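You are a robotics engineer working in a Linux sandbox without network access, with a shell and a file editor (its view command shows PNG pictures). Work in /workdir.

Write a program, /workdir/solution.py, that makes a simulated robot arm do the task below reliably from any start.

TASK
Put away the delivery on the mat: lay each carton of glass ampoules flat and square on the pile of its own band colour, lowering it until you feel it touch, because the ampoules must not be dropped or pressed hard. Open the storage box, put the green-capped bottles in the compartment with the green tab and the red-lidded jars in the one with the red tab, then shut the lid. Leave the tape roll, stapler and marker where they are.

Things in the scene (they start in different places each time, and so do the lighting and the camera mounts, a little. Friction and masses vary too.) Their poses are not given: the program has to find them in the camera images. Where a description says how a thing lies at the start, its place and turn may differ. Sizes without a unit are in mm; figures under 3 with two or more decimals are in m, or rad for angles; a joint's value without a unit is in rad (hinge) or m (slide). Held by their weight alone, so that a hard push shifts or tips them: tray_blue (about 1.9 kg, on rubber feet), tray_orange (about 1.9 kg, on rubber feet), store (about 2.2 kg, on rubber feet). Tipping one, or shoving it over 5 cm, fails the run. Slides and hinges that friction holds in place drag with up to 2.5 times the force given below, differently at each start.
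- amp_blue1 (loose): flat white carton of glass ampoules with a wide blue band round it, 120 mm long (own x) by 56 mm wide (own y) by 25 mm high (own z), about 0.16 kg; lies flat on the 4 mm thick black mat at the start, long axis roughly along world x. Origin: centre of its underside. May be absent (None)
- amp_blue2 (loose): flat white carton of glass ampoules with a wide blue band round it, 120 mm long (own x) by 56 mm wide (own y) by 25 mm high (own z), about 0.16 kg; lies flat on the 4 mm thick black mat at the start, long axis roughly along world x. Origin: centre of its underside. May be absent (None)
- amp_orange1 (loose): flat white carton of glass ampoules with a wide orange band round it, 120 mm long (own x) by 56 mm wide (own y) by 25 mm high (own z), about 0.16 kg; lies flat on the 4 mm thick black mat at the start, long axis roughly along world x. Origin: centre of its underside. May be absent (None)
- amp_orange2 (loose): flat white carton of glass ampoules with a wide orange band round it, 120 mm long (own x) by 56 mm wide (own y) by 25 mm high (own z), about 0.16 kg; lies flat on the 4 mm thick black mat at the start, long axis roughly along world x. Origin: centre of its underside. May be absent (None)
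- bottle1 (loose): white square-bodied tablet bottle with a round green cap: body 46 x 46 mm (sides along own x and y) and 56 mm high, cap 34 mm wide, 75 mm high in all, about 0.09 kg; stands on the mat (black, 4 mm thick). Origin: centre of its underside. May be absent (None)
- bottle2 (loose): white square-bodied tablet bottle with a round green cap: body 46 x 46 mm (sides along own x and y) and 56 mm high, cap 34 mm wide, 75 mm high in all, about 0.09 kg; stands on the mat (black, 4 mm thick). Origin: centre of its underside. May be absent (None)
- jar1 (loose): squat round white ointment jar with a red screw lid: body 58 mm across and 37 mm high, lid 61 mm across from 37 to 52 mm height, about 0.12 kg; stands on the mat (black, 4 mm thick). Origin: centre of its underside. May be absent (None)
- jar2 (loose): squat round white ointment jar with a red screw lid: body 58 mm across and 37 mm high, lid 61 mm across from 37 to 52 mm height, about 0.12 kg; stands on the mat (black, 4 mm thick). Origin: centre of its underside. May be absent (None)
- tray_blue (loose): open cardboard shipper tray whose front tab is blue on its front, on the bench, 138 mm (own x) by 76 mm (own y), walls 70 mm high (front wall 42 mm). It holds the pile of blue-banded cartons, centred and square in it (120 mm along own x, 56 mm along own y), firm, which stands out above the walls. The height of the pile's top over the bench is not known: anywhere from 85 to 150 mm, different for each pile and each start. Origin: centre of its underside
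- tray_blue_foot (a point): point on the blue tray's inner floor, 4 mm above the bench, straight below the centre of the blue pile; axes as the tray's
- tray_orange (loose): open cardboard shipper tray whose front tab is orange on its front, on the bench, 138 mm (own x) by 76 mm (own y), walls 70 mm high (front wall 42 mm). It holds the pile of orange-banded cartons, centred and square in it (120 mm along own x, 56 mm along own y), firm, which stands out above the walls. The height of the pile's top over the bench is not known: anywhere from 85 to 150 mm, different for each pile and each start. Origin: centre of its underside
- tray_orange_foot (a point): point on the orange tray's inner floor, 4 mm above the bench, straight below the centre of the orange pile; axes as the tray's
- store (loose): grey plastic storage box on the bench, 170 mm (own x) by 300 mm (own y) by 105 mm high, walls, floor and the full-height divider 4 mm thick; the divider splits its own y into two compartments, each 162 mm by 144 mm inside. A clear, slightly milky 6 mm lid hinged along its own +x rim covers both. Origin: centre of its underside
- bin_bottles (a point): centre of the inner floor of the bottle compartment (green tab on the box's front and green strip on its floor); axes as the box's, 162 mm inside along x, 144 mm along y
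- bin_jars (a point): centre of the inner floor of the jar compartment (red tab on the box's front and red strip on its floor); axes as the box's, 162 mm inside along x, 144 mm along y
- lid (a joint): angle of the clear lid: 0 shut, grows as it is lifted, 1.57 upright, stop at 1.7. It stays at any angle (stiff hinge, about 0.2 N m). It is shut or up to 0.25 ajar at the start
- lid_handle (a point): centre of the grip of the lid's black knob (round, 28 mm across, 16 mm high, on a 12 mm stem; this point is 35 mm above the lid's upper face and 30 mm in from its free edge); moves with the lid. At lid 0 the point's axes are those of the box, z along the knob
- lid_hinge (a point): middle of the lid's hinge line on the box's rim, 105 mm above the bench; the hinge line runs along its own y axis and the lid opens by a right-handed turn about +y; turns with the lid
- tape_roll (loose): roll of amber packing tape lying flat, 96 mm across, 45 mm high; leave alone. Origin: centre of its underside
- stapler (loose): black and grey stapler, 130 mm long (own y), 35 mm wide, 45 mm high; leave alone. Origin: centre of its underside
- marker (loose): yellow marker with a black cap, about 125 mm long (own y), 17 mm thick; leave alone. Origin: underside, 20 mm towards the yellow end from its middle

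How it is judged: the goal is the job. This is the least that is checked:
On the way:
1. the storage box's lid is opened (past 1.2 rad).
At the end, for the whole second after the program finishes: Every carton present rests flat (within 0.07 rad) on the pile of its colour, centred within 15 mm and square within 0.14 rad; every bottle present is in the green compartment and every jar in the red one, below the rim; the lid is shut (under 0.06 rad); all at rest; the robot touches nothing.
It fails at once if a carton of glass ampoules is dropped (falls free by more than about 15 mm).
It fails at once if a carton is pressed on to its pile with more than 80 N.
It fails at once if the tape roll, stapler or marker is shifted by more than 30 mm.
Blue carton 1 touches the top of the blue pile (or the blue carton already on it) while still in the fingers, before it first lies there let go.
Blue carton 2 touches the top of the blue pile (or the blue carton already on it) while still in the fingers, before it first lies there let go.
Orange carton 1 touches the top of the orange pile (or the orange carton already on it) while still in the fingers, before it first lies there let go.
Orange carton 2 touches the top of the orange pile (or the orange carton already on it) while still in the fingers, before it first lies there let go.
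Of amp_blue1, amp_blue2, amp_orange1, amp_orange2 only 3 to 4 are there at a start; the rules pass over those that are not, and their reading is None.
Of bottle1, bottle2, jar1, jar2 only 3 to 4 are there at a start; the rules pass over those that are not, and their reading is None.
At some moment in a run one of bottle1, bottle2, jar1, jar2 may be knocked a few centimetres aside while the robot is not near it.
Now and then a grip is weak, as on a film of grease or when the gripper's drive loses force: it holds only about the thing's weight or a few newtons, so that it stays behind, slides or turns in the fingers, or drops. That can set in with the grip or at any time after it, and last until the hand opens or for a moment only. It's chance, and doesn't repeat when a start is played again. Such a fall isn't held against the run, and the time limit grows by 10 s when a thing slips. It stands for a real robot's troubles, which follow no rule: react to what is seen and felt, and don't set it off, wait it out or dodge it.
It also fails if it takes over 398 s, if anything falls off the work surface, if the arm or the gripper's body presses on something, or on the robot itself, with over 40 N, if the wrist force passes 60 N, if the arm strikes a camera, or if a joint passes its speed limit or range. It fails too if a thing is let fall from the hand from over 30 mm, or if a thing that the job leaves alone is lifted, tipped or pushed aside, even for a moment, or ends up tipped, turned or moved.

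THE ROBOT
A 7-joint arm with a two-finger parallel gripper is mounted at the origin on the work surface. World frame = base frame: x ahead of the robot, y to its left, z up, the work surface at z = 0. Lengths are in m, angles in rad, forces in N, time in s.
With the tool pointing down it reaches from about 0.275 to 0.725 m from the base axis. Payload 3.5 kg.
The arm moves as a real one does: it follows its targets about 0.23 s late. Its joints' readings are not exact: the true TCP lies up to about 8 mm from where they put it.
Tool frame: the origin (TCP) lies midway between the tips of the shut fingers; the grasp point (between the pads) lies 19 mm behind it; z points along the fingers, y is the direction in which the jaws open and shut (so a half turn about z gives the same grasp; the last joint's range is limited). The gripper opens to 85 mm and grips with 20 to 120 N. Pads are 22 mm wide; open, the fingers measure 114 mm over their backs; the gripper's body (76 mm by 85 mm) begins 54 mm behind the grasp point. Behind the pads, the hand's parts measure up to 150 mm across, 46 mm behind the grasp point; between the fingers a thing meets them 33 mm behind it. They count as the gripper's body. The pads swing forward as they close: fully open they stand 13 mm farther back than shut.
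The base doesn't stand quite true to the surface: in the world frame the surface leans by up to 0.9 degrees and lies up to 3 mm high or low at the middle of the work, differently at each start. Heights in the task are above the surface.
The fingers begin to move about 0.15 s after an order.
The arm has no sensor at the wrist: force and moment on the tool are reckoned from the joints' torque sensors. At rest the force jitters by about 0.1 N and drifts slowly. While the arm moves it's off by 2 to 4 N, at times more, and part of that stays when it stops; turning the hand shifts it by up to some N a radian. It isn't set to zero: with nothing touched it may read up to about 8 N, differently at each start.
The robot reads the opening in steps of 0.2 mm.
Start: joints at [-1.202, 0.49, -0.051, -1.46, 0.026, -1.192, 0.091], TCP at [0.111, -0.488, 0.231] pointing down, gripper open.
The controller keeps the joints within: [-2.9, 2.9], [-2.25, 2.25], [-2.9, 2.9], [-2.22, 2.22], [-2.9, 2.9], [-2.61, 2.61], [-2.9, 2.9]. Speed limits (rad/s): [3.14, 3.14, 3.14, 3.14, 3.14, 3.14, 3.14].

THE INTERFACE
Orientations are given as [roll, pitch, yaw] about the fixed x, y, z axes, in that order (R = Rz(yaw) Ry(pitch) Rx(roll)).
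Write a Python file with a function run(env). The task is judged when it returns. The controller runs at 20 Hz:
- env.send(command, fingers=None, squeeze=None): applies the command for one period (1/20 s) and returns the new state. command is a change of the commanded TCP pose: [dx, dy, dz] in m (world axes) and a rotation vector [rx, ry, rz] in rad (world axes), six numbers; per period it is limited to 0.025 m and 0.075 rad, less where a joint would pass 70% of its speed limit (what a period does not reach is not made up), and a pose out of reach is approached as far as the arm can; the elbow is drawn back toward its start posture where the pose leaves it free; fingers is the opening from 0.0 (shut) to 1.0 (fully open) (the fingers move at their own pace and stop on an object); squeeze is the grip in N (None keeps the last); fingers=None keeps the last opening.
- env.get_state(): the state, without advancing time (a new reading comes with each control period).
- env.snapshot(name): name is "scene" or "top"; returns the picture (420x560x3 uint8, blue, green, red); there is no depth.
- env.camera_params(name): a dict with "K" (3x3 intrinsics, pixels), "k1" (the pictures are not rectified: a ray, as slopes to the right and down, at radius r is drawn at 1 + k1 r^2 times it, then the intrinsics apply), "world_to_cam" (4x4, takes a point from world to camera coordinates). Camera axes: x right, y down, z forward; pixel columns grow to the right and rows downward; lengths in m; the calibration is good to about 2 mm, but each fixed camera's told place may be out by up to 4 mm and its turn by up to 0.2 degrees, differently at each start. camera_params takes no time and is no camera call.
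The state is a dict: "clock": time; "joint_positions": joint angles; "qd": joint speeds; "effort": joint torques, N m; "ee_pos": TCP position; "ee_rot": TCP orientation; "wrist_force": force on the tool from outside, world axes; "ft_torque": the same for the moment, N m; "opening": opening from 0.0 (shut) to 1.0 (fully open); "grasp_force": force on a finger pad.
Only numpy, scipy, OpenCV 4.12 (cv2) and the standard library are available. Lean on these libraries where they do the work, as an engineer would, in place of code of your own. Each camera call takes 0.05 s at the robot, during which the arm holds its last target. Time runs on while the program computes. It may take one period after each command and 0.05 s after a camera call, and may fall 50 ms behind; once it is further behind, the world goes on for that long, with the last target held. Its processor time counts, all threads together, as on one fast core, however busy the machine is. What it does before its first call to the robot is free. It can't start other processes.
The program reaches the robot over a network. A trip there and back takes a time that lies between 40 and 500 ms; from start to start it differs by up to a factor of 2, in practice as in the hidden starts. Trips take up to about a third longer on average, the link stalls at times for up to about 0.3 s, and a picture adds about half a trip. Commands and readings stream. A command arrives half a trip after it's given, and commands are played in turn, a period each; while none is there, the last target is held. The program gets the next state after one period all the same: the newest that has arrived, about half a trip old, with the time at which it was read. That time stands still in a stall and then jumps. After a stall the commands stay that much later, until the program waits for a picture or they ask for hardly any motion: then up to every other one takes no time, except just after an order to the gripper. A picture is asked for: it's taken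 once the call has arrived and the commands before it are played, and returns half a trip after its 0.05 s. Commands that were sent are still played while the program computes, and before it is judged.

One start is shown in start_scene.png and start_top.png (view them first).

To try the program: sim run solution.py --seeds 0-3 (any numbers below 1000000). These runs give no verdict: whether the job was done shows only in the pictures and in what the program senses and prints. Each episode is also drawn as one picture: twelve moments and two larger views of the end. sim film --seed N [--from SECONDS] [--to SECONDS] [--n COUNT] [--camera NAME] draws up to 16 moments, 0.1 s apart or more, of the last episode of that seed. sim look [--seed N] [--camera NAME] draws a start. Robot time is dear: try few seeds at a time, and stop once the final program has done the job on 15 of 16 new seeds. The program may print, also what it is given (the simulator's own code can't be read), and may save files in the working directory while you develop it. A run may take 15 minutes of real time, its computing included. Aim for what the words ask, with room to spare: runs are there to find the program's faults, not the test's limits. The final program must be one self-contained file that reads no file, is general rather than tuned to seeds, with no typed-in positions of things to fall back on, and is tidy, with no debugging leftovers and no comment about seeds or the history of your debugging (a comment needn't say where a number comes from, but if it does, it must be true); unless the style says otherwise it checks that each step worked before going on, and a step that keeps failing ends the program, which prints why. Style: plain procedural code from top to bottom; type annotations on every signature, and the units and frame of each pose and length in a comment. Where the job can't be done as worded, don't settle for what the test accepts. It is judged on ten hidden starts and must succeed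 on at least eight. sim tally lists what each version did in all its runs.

View /workdir/start_scene.png

View /workdir/start_top.png

```bash
cd /workdir; ls -la; sim --help; sim run --help; sim film --help; sim look --help; nproc; python3 -V
```

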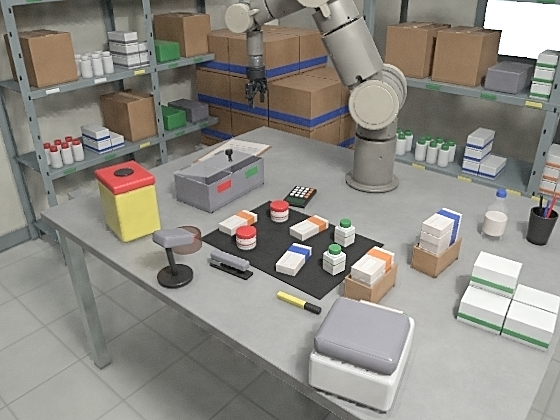

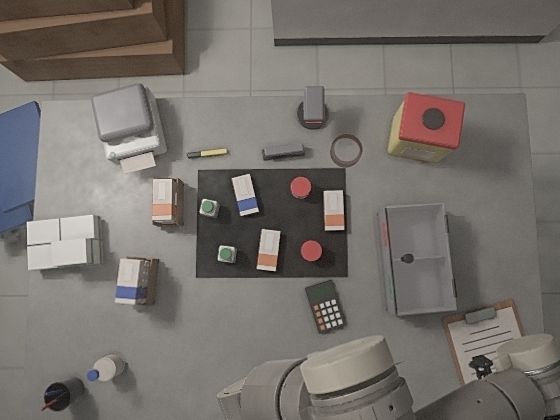

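```text
total 680
drwxr-xr-x  3 agent agent   4096 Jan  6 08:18 .
drwxr-xr-x 23 root  root    4096 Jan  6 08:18 ..
drwxr-xr-x  2 agent agent   4096 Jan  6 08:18 pics
-rw-r--r--  1 agent agent 370240 Jan  1  1970 start_scene.png
-rw-r--r--  1 agent agent 309839 Jan  1  1970 start_top.png
usage: sim [-h] {run,look,film,tally} ...

positional arguments:
  {run,look,film,tally}

options:
  -h, --help            show this help message and exit
usage: sim run [-h] [--seeds SEEDS] [--film] program

positional arguments:
  program

options:
  -h, --help     show this help message and exit
  --seeds SEEDS
  --film
usage: sim film [-h] [--seed SEED] [--from START] [--to STOP] [--n N]
                [--camera CAMERA]

options:
  -h, --help       show this help message and exit
  --seed SEED
  --from START
  --to STOP
  --n N
  --camera CAMERA
usage: sim look [-h] [--seed SEED] [--camera CAMERA]

options:
  -h, --help       show this help message and exit
  --seed SEED
  --camera CAMERA
4
Python 3.13.15
```

```bash
cd /workdir; mkdir -p d; cat > grab.py <<'E'
import numpy as np, cv2, pickle, time, os, glob
def run(env):
    s=env.get_state(); print(s)
    o={'s':s}
    for n in ('top','scene'):
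        o[n]=[env.snapshot(n) for _ in range(3)]; o[n+'_p']=env.camera_params(n); print(o[n+'_p'], env.get_state()['clock'])
    k=len(glob.glob('/workdir/d/g*.pkl'))
    pickle.dump(o,open('/workdir/d/g%d_%d.pkl'%(k,os.getpid()),'wb'))
E
time sim run grab.py --seeds 0-1; ls d pics; sim look --seed 2; sim tally
```

```text
seed 0: ran (3.53 s)
  peaks (forces smoothed over 0.04 s; joint_speed as a share of its limit): {'wrist_N': 0.24, 'joint_speed': 0.0}
  printed:
    {'clock': 0.0, 'joint_positions': array([-1.2015018 ,  0.49771933, -0.04890832, -1.46661024,  0.02672249,
           -1.19230913,  0.09111554]), 'qd': array([-0.00236804,  0.0038598 , -0.00035541, -0.00277129,  0.00229172,
            0.00381623,  0.00030212]), 'effort': array([-1.37984986e+00, -6.52318124e+01, -8.48075057e+00,  2.35838110e+01,
           -2.69052514e+00,  1.01067935e-01,  6.04954383e-02]), 'ee_pos': array([ 0.11089177, -0.48348772,  0.22522365]), 'ee_rot': array([-3.14156822,  0.01449404, -1.34581621]), 'wrist_force': array([ 1.78487222,  1.10226969, -1.6977805 ]), 'ft_torque': array([ 0.18404251, -0.22482406,  0.04741019]), 'grasp_force': 0.0, 'opening': 0.9989929742388759}
    {'K': array([[471.67817568,   0.        , 282.29493794],
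           [  0.        , 471.67817568, 207.42382307],
           [  0.        ,   0.        ,   1.        ]]), 'k1': -0.028137650952968402, 'world_to_cam': array([[-0.00591089, -0.9999598 , -0.00674197, -0.03494197],
           [-0.99181256,  0.00672253, -0.12752513,  0.57453176],
           [ 0.12756533,  0.00593298, -0.99181242,  1.37334356],
           [ 0.        ,  0.        ,  0.        ,  1.        ]])} 1.0167
    {'K': array([[471.48109662,   0.        , 275.62574825],
           [  0.        , 471.48109662, 206.66856437],
           [  0.        ,   0.        ,   1.        ]]), 'k1': -0.07645802336416388, 'world_to_cam': array([[-0.65861062,  0.75235802,  0.01376445,  0.37718615],
           [ 0.34972449,  0.32224113, -0.8796894 , -0.07963327],
           [-0.66627684, -0.57455901, -0.47534946,  1.80402412],
           [ 0.        ,  0.        ,  0.        ,  1.        ]])} 2.0917
seed 1: ran (3.71 s)
  peaks (forces smoothed over 0.04 s; joint_speed as a share of its limit): {'wrist_N': 0.07, 'joint_speed': 0.0}
  printed:
    {'clock': 0.0, 'joint_positions': array([-1.2017084 ,  0.48995143, -0.04907001, -1.4666252 ,  0.02668709,
           -1.19228585,  0.09109549]), 'qd': array([-0.00158931, -0.00039599,  0.00447997,  0.00299377,  0.00170573,
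            0.00183146,  0.0014685 ]), 'effort': array([ 1.25623853e+00, -7.53750773e+01, -6.73238504e+00,  2.23490951e+01,
           -1.65467250e+00, -5.67802719e-01, -2.32503532e-02]), 'ee_pos': array([ 0.11102712, -0.48437136,  0.229053  ]), 'ee_rot': array([-3.14055829,  0.00678461, -1.34612134]), 'wrist_force': array([-0.47909231, -2.71083963, -0.48258449]), 'ft_torque': array([-0.02625484, -0.00077678, -0.02409524]), 'grasp_force': 0.0, 'opening': 0.9989929742388759}
    {'K': array([[471.67817568,   0.        , 282.29493794],
           [  0.        , 471.67817568, 207.42382307],
           [  0.        ,   0.        ,   1.        ]]), 'k1': -0.028137650952968402, 'world_to_cam': array([[-2.01134954e-02, -9.99796361e-01, -1.63819256e-03,
            -1.35742713e-02],
           [-9.92197005e-01,  2.01622172e-02, -1.23038970e-01,
             5.73787784e-01],
           [ 1.23046944e-01, -8.49334013e-04, -9.92400488e-01,
             1.39717470e+00],
           [ 0.00000000e+00,  0.00000000e+00,  0.00000000e+00,
             1.00000000e+00]])} 1.1167
    {'K': array([[471.48109662,   0.        , 275.62574825],
           [  0.        , 471.48109662, 206.66856437],
           [  0.        ,   0.        ,   1.        ]]), 'k1': -0.07645802336416388, 'world_to_cam': array([[-0.643429  ,  0.7653702 ,  0.0144074 ,  0.36328728],
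           [ 0.33591302,  0.29920621, -0.89310586, -0.08172393],
           [-0.6878674 , -0.56981058, -0.44961577,  1.78498467],
           [ 0.        ,  0.        ,  0.        ,  1.        ]])} 2.2917
2 run
d:
g0_864.pkl
g1_865.pkl

pics:
picture: /workdir/pics/look_1.png
version 1, grab.py: 2 runs, on seeds 0-1; peak wrist force 0 N, highest fall 0 mm, largest shift of a thing to be left alone 0 mm
The program as it stands hasn't run.

real	0m8.812s
user	0m0.039s
sys	0m0.004s
```

```bash
cd /workdir; for s in 3 4 5 6 7 8; do sim look --seed $s --camera top; done; ls pics; python3 -c "
import cv2,glob
for f in sorted(glob.glob('pics/*')): print(f,cv2.imread(f).shape)"
```

View /workdir/pics/look_1.png

```text
picture: /workdir/pics/look_2.png
picture: /workdir/pics/look_3.png
picture: /workdir/pics/look_4.png
picture: /workdir/pics/look_5.png
picture: /workdir/pics/look_6.png
picture: /workdir/pics/look_7.png
look_1.png
look_2.png
look_3.png
look_4.png
look_5.png
look_6.png
look_7.png
pics/look_1.png (420, 560, 3)
pics/look_2.png (420, 560, 3)
pics/look_3.png (420, 560, 3)
pics/look_4.png (420, 560, 3)
pics/look_5.png (420, 560, 3)
pics/look_6.png (420, 560, 3)
pics/look_7.png (420, 560, 3)
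```

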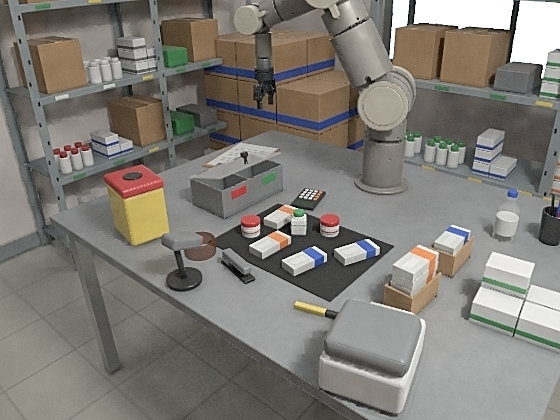

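```bash
cd /workdir; python3 -c "
import cv2,glob,numpy as np,pickle
ims=[cv2.resize(cv2.imread('pics/look_%d.png'%i)[110:350,90:490],None,fx=2,fy=2,interpolation=cv2.INTER_CUBIC) for i in range(2,8)]
cv2.imwrite('d/m.png',np.vstack([np.hstack(ims[i:i+2]) for i in (0,2,4)]))
o=pickle.load(open('d/g0_864.pkl','rb'))
cv2.imwrite('d/a.png',np.vstack([cv2.resize(o['top'][0][130:340,100:480],None,fx=4,fy=4,interpolation=cv2.INTER_CUBIC),cv2.resize(o['scene'][0][130:320,120:500],None,fx=4,fy=4,interpolation=cv2.INTER_CUBIC)]))
print(np.std(o['top'][0].astype(float)-o['top'][1]))
"
```

View /workdir/d/m.png

View /workdir/d/a.png

```text
2.655067467268398
```

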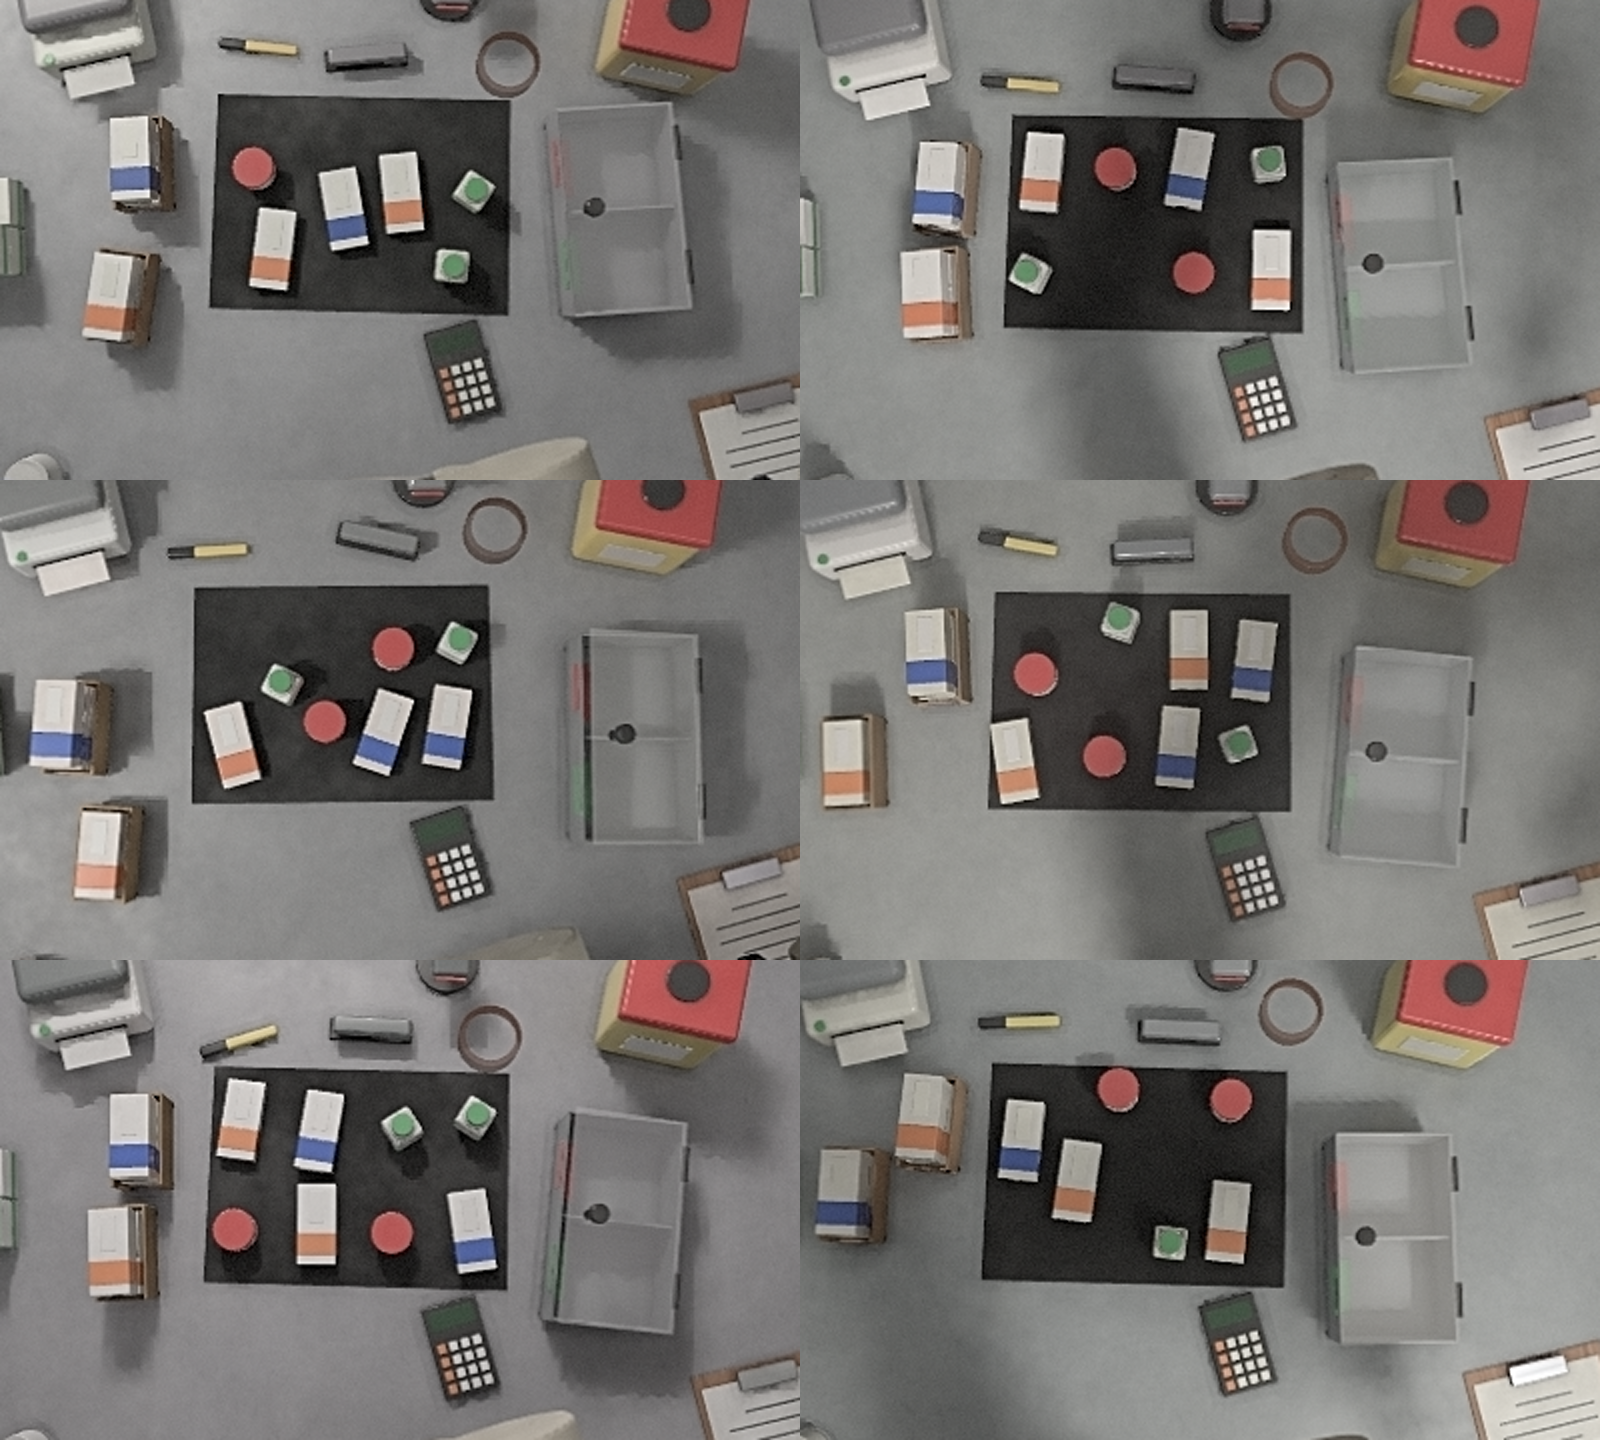

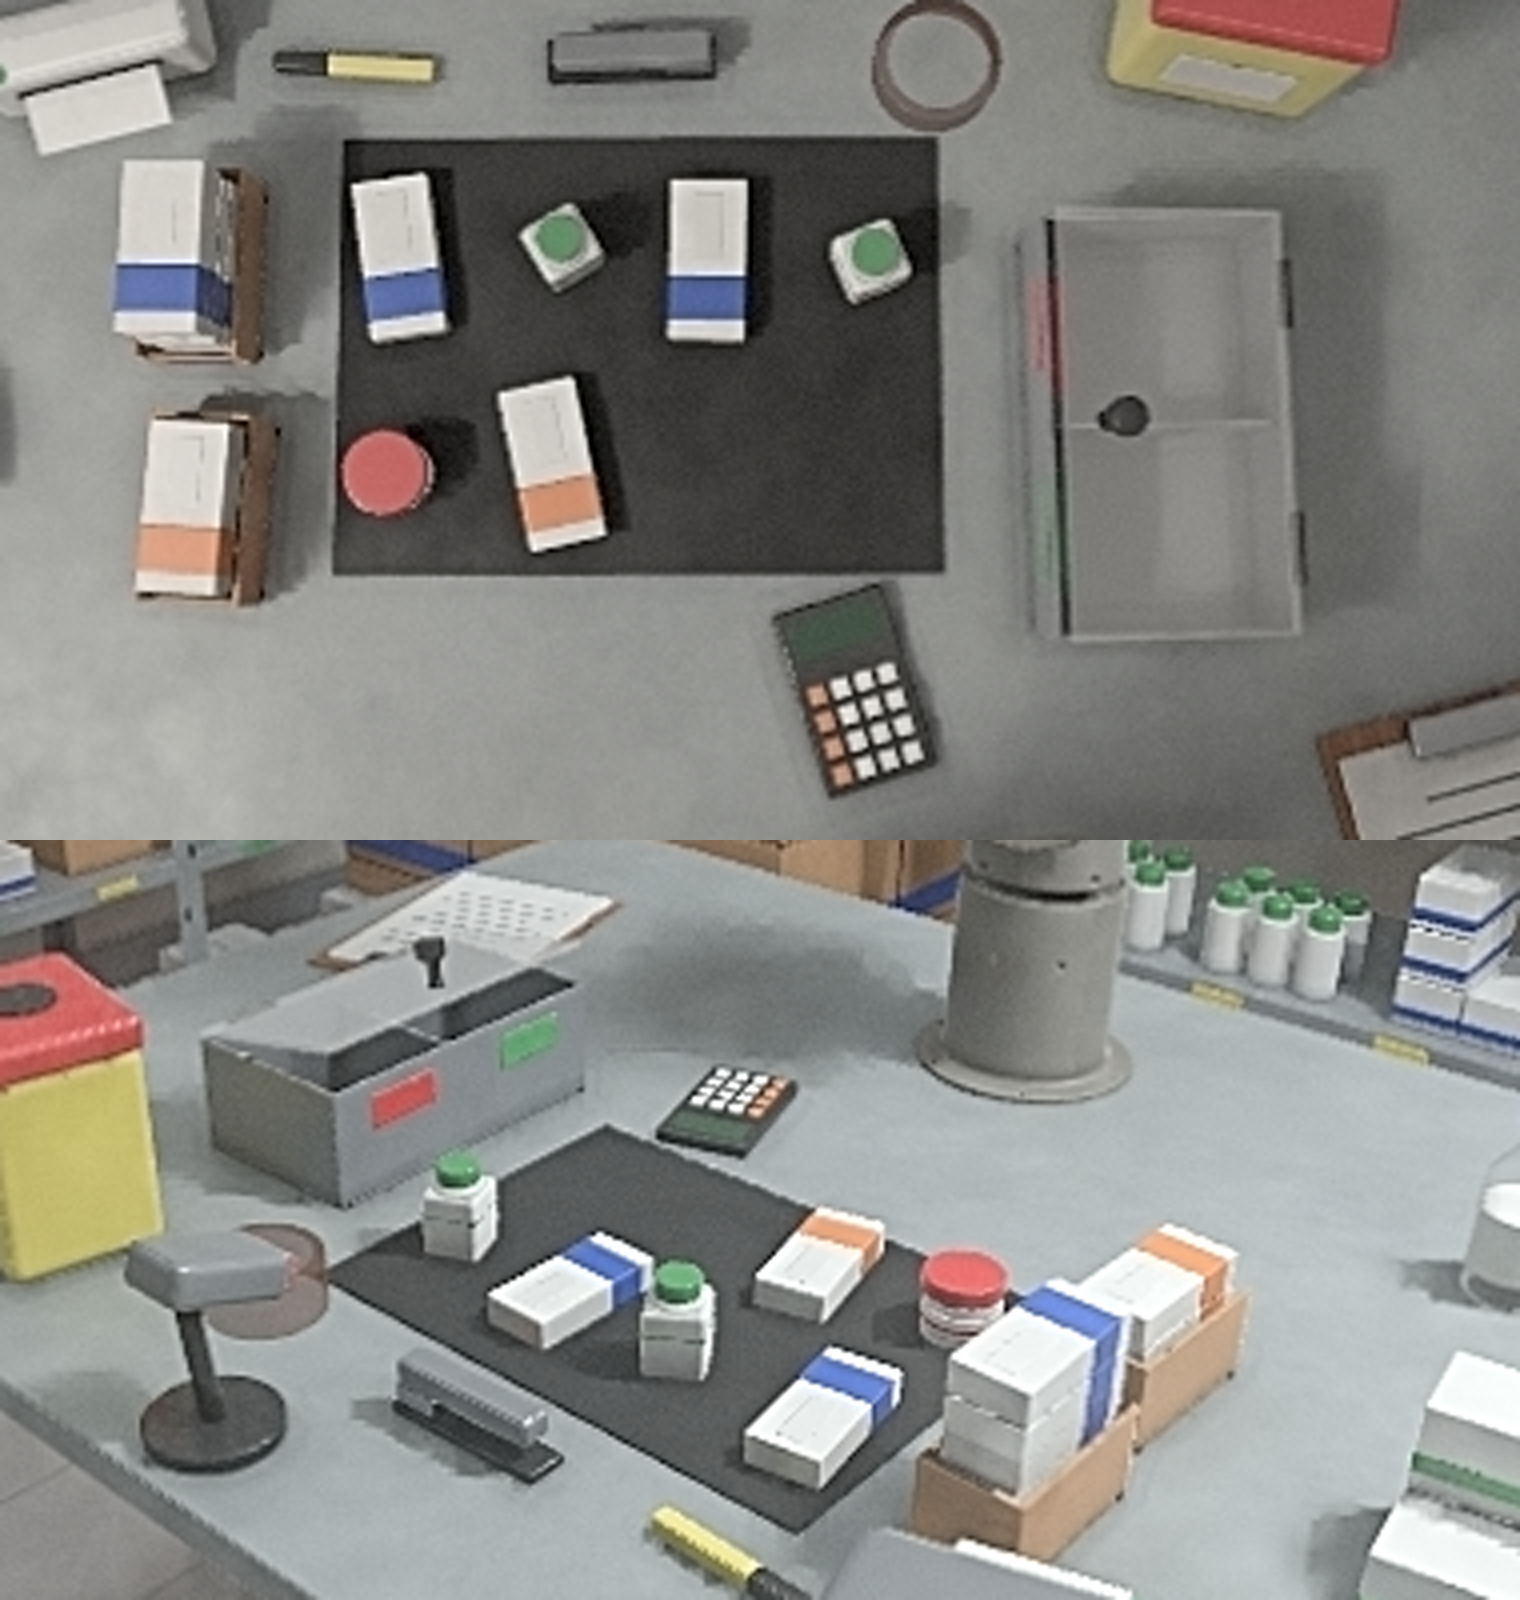

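```bash
cd /workdir; mv d/g0_864.pkl d/s0.pkl; mv d/g1_865.pkl d/s1.pkl
cat > grab.py <<'E'
import pickle
def run(env):
    o={'s':env.get_state()}
    for n in ('top','scene'):
        o[n]=[env.snapshot(n)]; o[n+'_p']=env.camera_params(n)
    print(env.get_state()['clock'])
    pickle.dump(o,open('/workdir/d/last.pkl','wb'))
E
for s in 2 3 4 5 6 7 8 9 10 11; do sim run grab.py --seeds $s | tail -1; mv d/last.pkl d/s$s.pkl; done
cat > exp1.py <<'E'
import numpy as np, pickle
from scipy.spatial.transform import Rotation as Rot
def run(env):
    log=[]; pics=[]
    s=env.get_state()
    P=np.array(s['ee_pos']); R=Rot.from_euler('xyz',s['ee_rot'])
    def step(d,r=np.zeros(3),tag='',**k):
        nonlocal P,R,s
        s=env.send(np.r_[d,r],**k); P=P+d; R=Rot.from_rotvec(r)*R
        log.append(dict(s,P=P.copy(),R=R.as_quat(),tag=tag))
    def move(p,yaw,tilt=(0,0,0),v=.3,tag='move'):
        Rt=Rot.from_rotvec(tilt)*Rot.from_euler('xyz',[np.pi,0,yaw])
        d=np.array(p)-P; r=(Rt*R.inv()).as_rotvec()
        n=int(max(np.linalg.norm(d)/v*1.57,np.linalg.norm(r)/.8*1.57,.5)*20)
        u=np.diff((1-np.cos(np.linspace(0,np.pi,n+1)))/2)
        for a in u: step(d*a,r*a,tag)
        for i in range(20): step(np.zeros(3),tag='hold')
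        print(p,np.round((s['ee_pos']-P)*1e3,1),np.round((Rot.from_euler('xyz',s['ee_rot'])*R.inv()).as_rotvec(),4),np.round(s['joint_positions'],2),np.round(s['wrist_force'],1),round(s['clock'],2))
    def snap(tag): pics.append((tag,env.snapshot('top'),env.snapshot('scene'),env.get_state()))
    def grip(f):
        for i in range(24): step(np.zeros(3),fingers=f,tag='grip')
    move([.15,-.45,.28],-1.57); snap('home')
    move([.42,-.33,.24],-1.57); snap('box'); grip(0); snap('boxshut')
    move([.42,-.33,.24],0,(0.6,0,0)); snap('boxtilt')
    move([.44,-.09,.2],0); 
    move([.44,-.09,.025],0); snap('mat')
    f0=s['wrist_force'][2]
    for i in range(200):
        step(np.array([0,0,-.00025]),tag='touch')
        if s['wrist_force'][2]-f0>8: break
    for i in range(20): step(np.zeros(3),tag='touchhold')
    snap('touch')
    move([.44,-.09,.25],0)
    move([.40,.22,.2],0); snap('pile'); grip(1); snap('pileopen')
    move([.58,.38,.22],0); snap('pile2')
    move([.35,.35,.22],0); snap('pile3')
    move([.35,.05,.2],1.0); snap('y1')
    move([.6,-.1,.2],-1.0); snap('y2')
    pickle.dump((log,pics),open('/workdir/d/exp1.pkl','wb'))
E
sim run exp1.py --seeds 0
```

```text
1 run
1 run
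1 run
1 run
1 run
1 run
1 run
1 run
1 run
1 run
seed 0: stopped at 23.69 s: the force at the wrist passed 60 N (23.69 s)
  peaks (forces smoothed over 0.04 s; joint_speed as a share of its limit): {'wrist_N': 60.04, 'joint_speed': 0.37}
  printed:
    [0.15, -0.45, 0.28] [-0.5 -3.9  5.8] [-0.0138  0.     -0.0027] [-1.07  0.4  -0.09 -1.43  0.03 -1.3   0.41] [ 2.6  1.3 -2.9] 1.4
    [0.42, -0.33, 0.24] [-0.1 -4.5  6.2] [-0.0156  0.0006 -0.0012] [-0.58  0.53  0.03 -1.34 -0.03 -1.27  1.03] [ 0.5  0.9 -2.3] 4.71
    [0.42, -0.33, 0.24] [ 0.1 -4.1  6. ] [-0.0004 -0.0111 -0.0089] [-1.07  0.82  0.56 -0.86  0.1  -1.89 -0.58] [-4.4 -0.4 -2.4] 11.7
    [0.44, -0.09, 0.2] [-0.  -4.4  6.1] [-0.0003 -0.0144 -0.0017] [-0.15  0.35  0.08 -1.74 -0.03 -1.03 -0.05] [-4.  -1.8 -3.5] 14.74
    [0.44, -0.09, 0.025] [ 0.3 -4.   6.2] [-0.     -0.0152 -0.001 ] [-0.06  0.69 -0.03 -1.87  0.04 -0.57 -0.12] [-3.8  0.3 -3. ] 16.63
seed 0 drawn, picture: /workdir/pics/film_13_0.png
1 run
```

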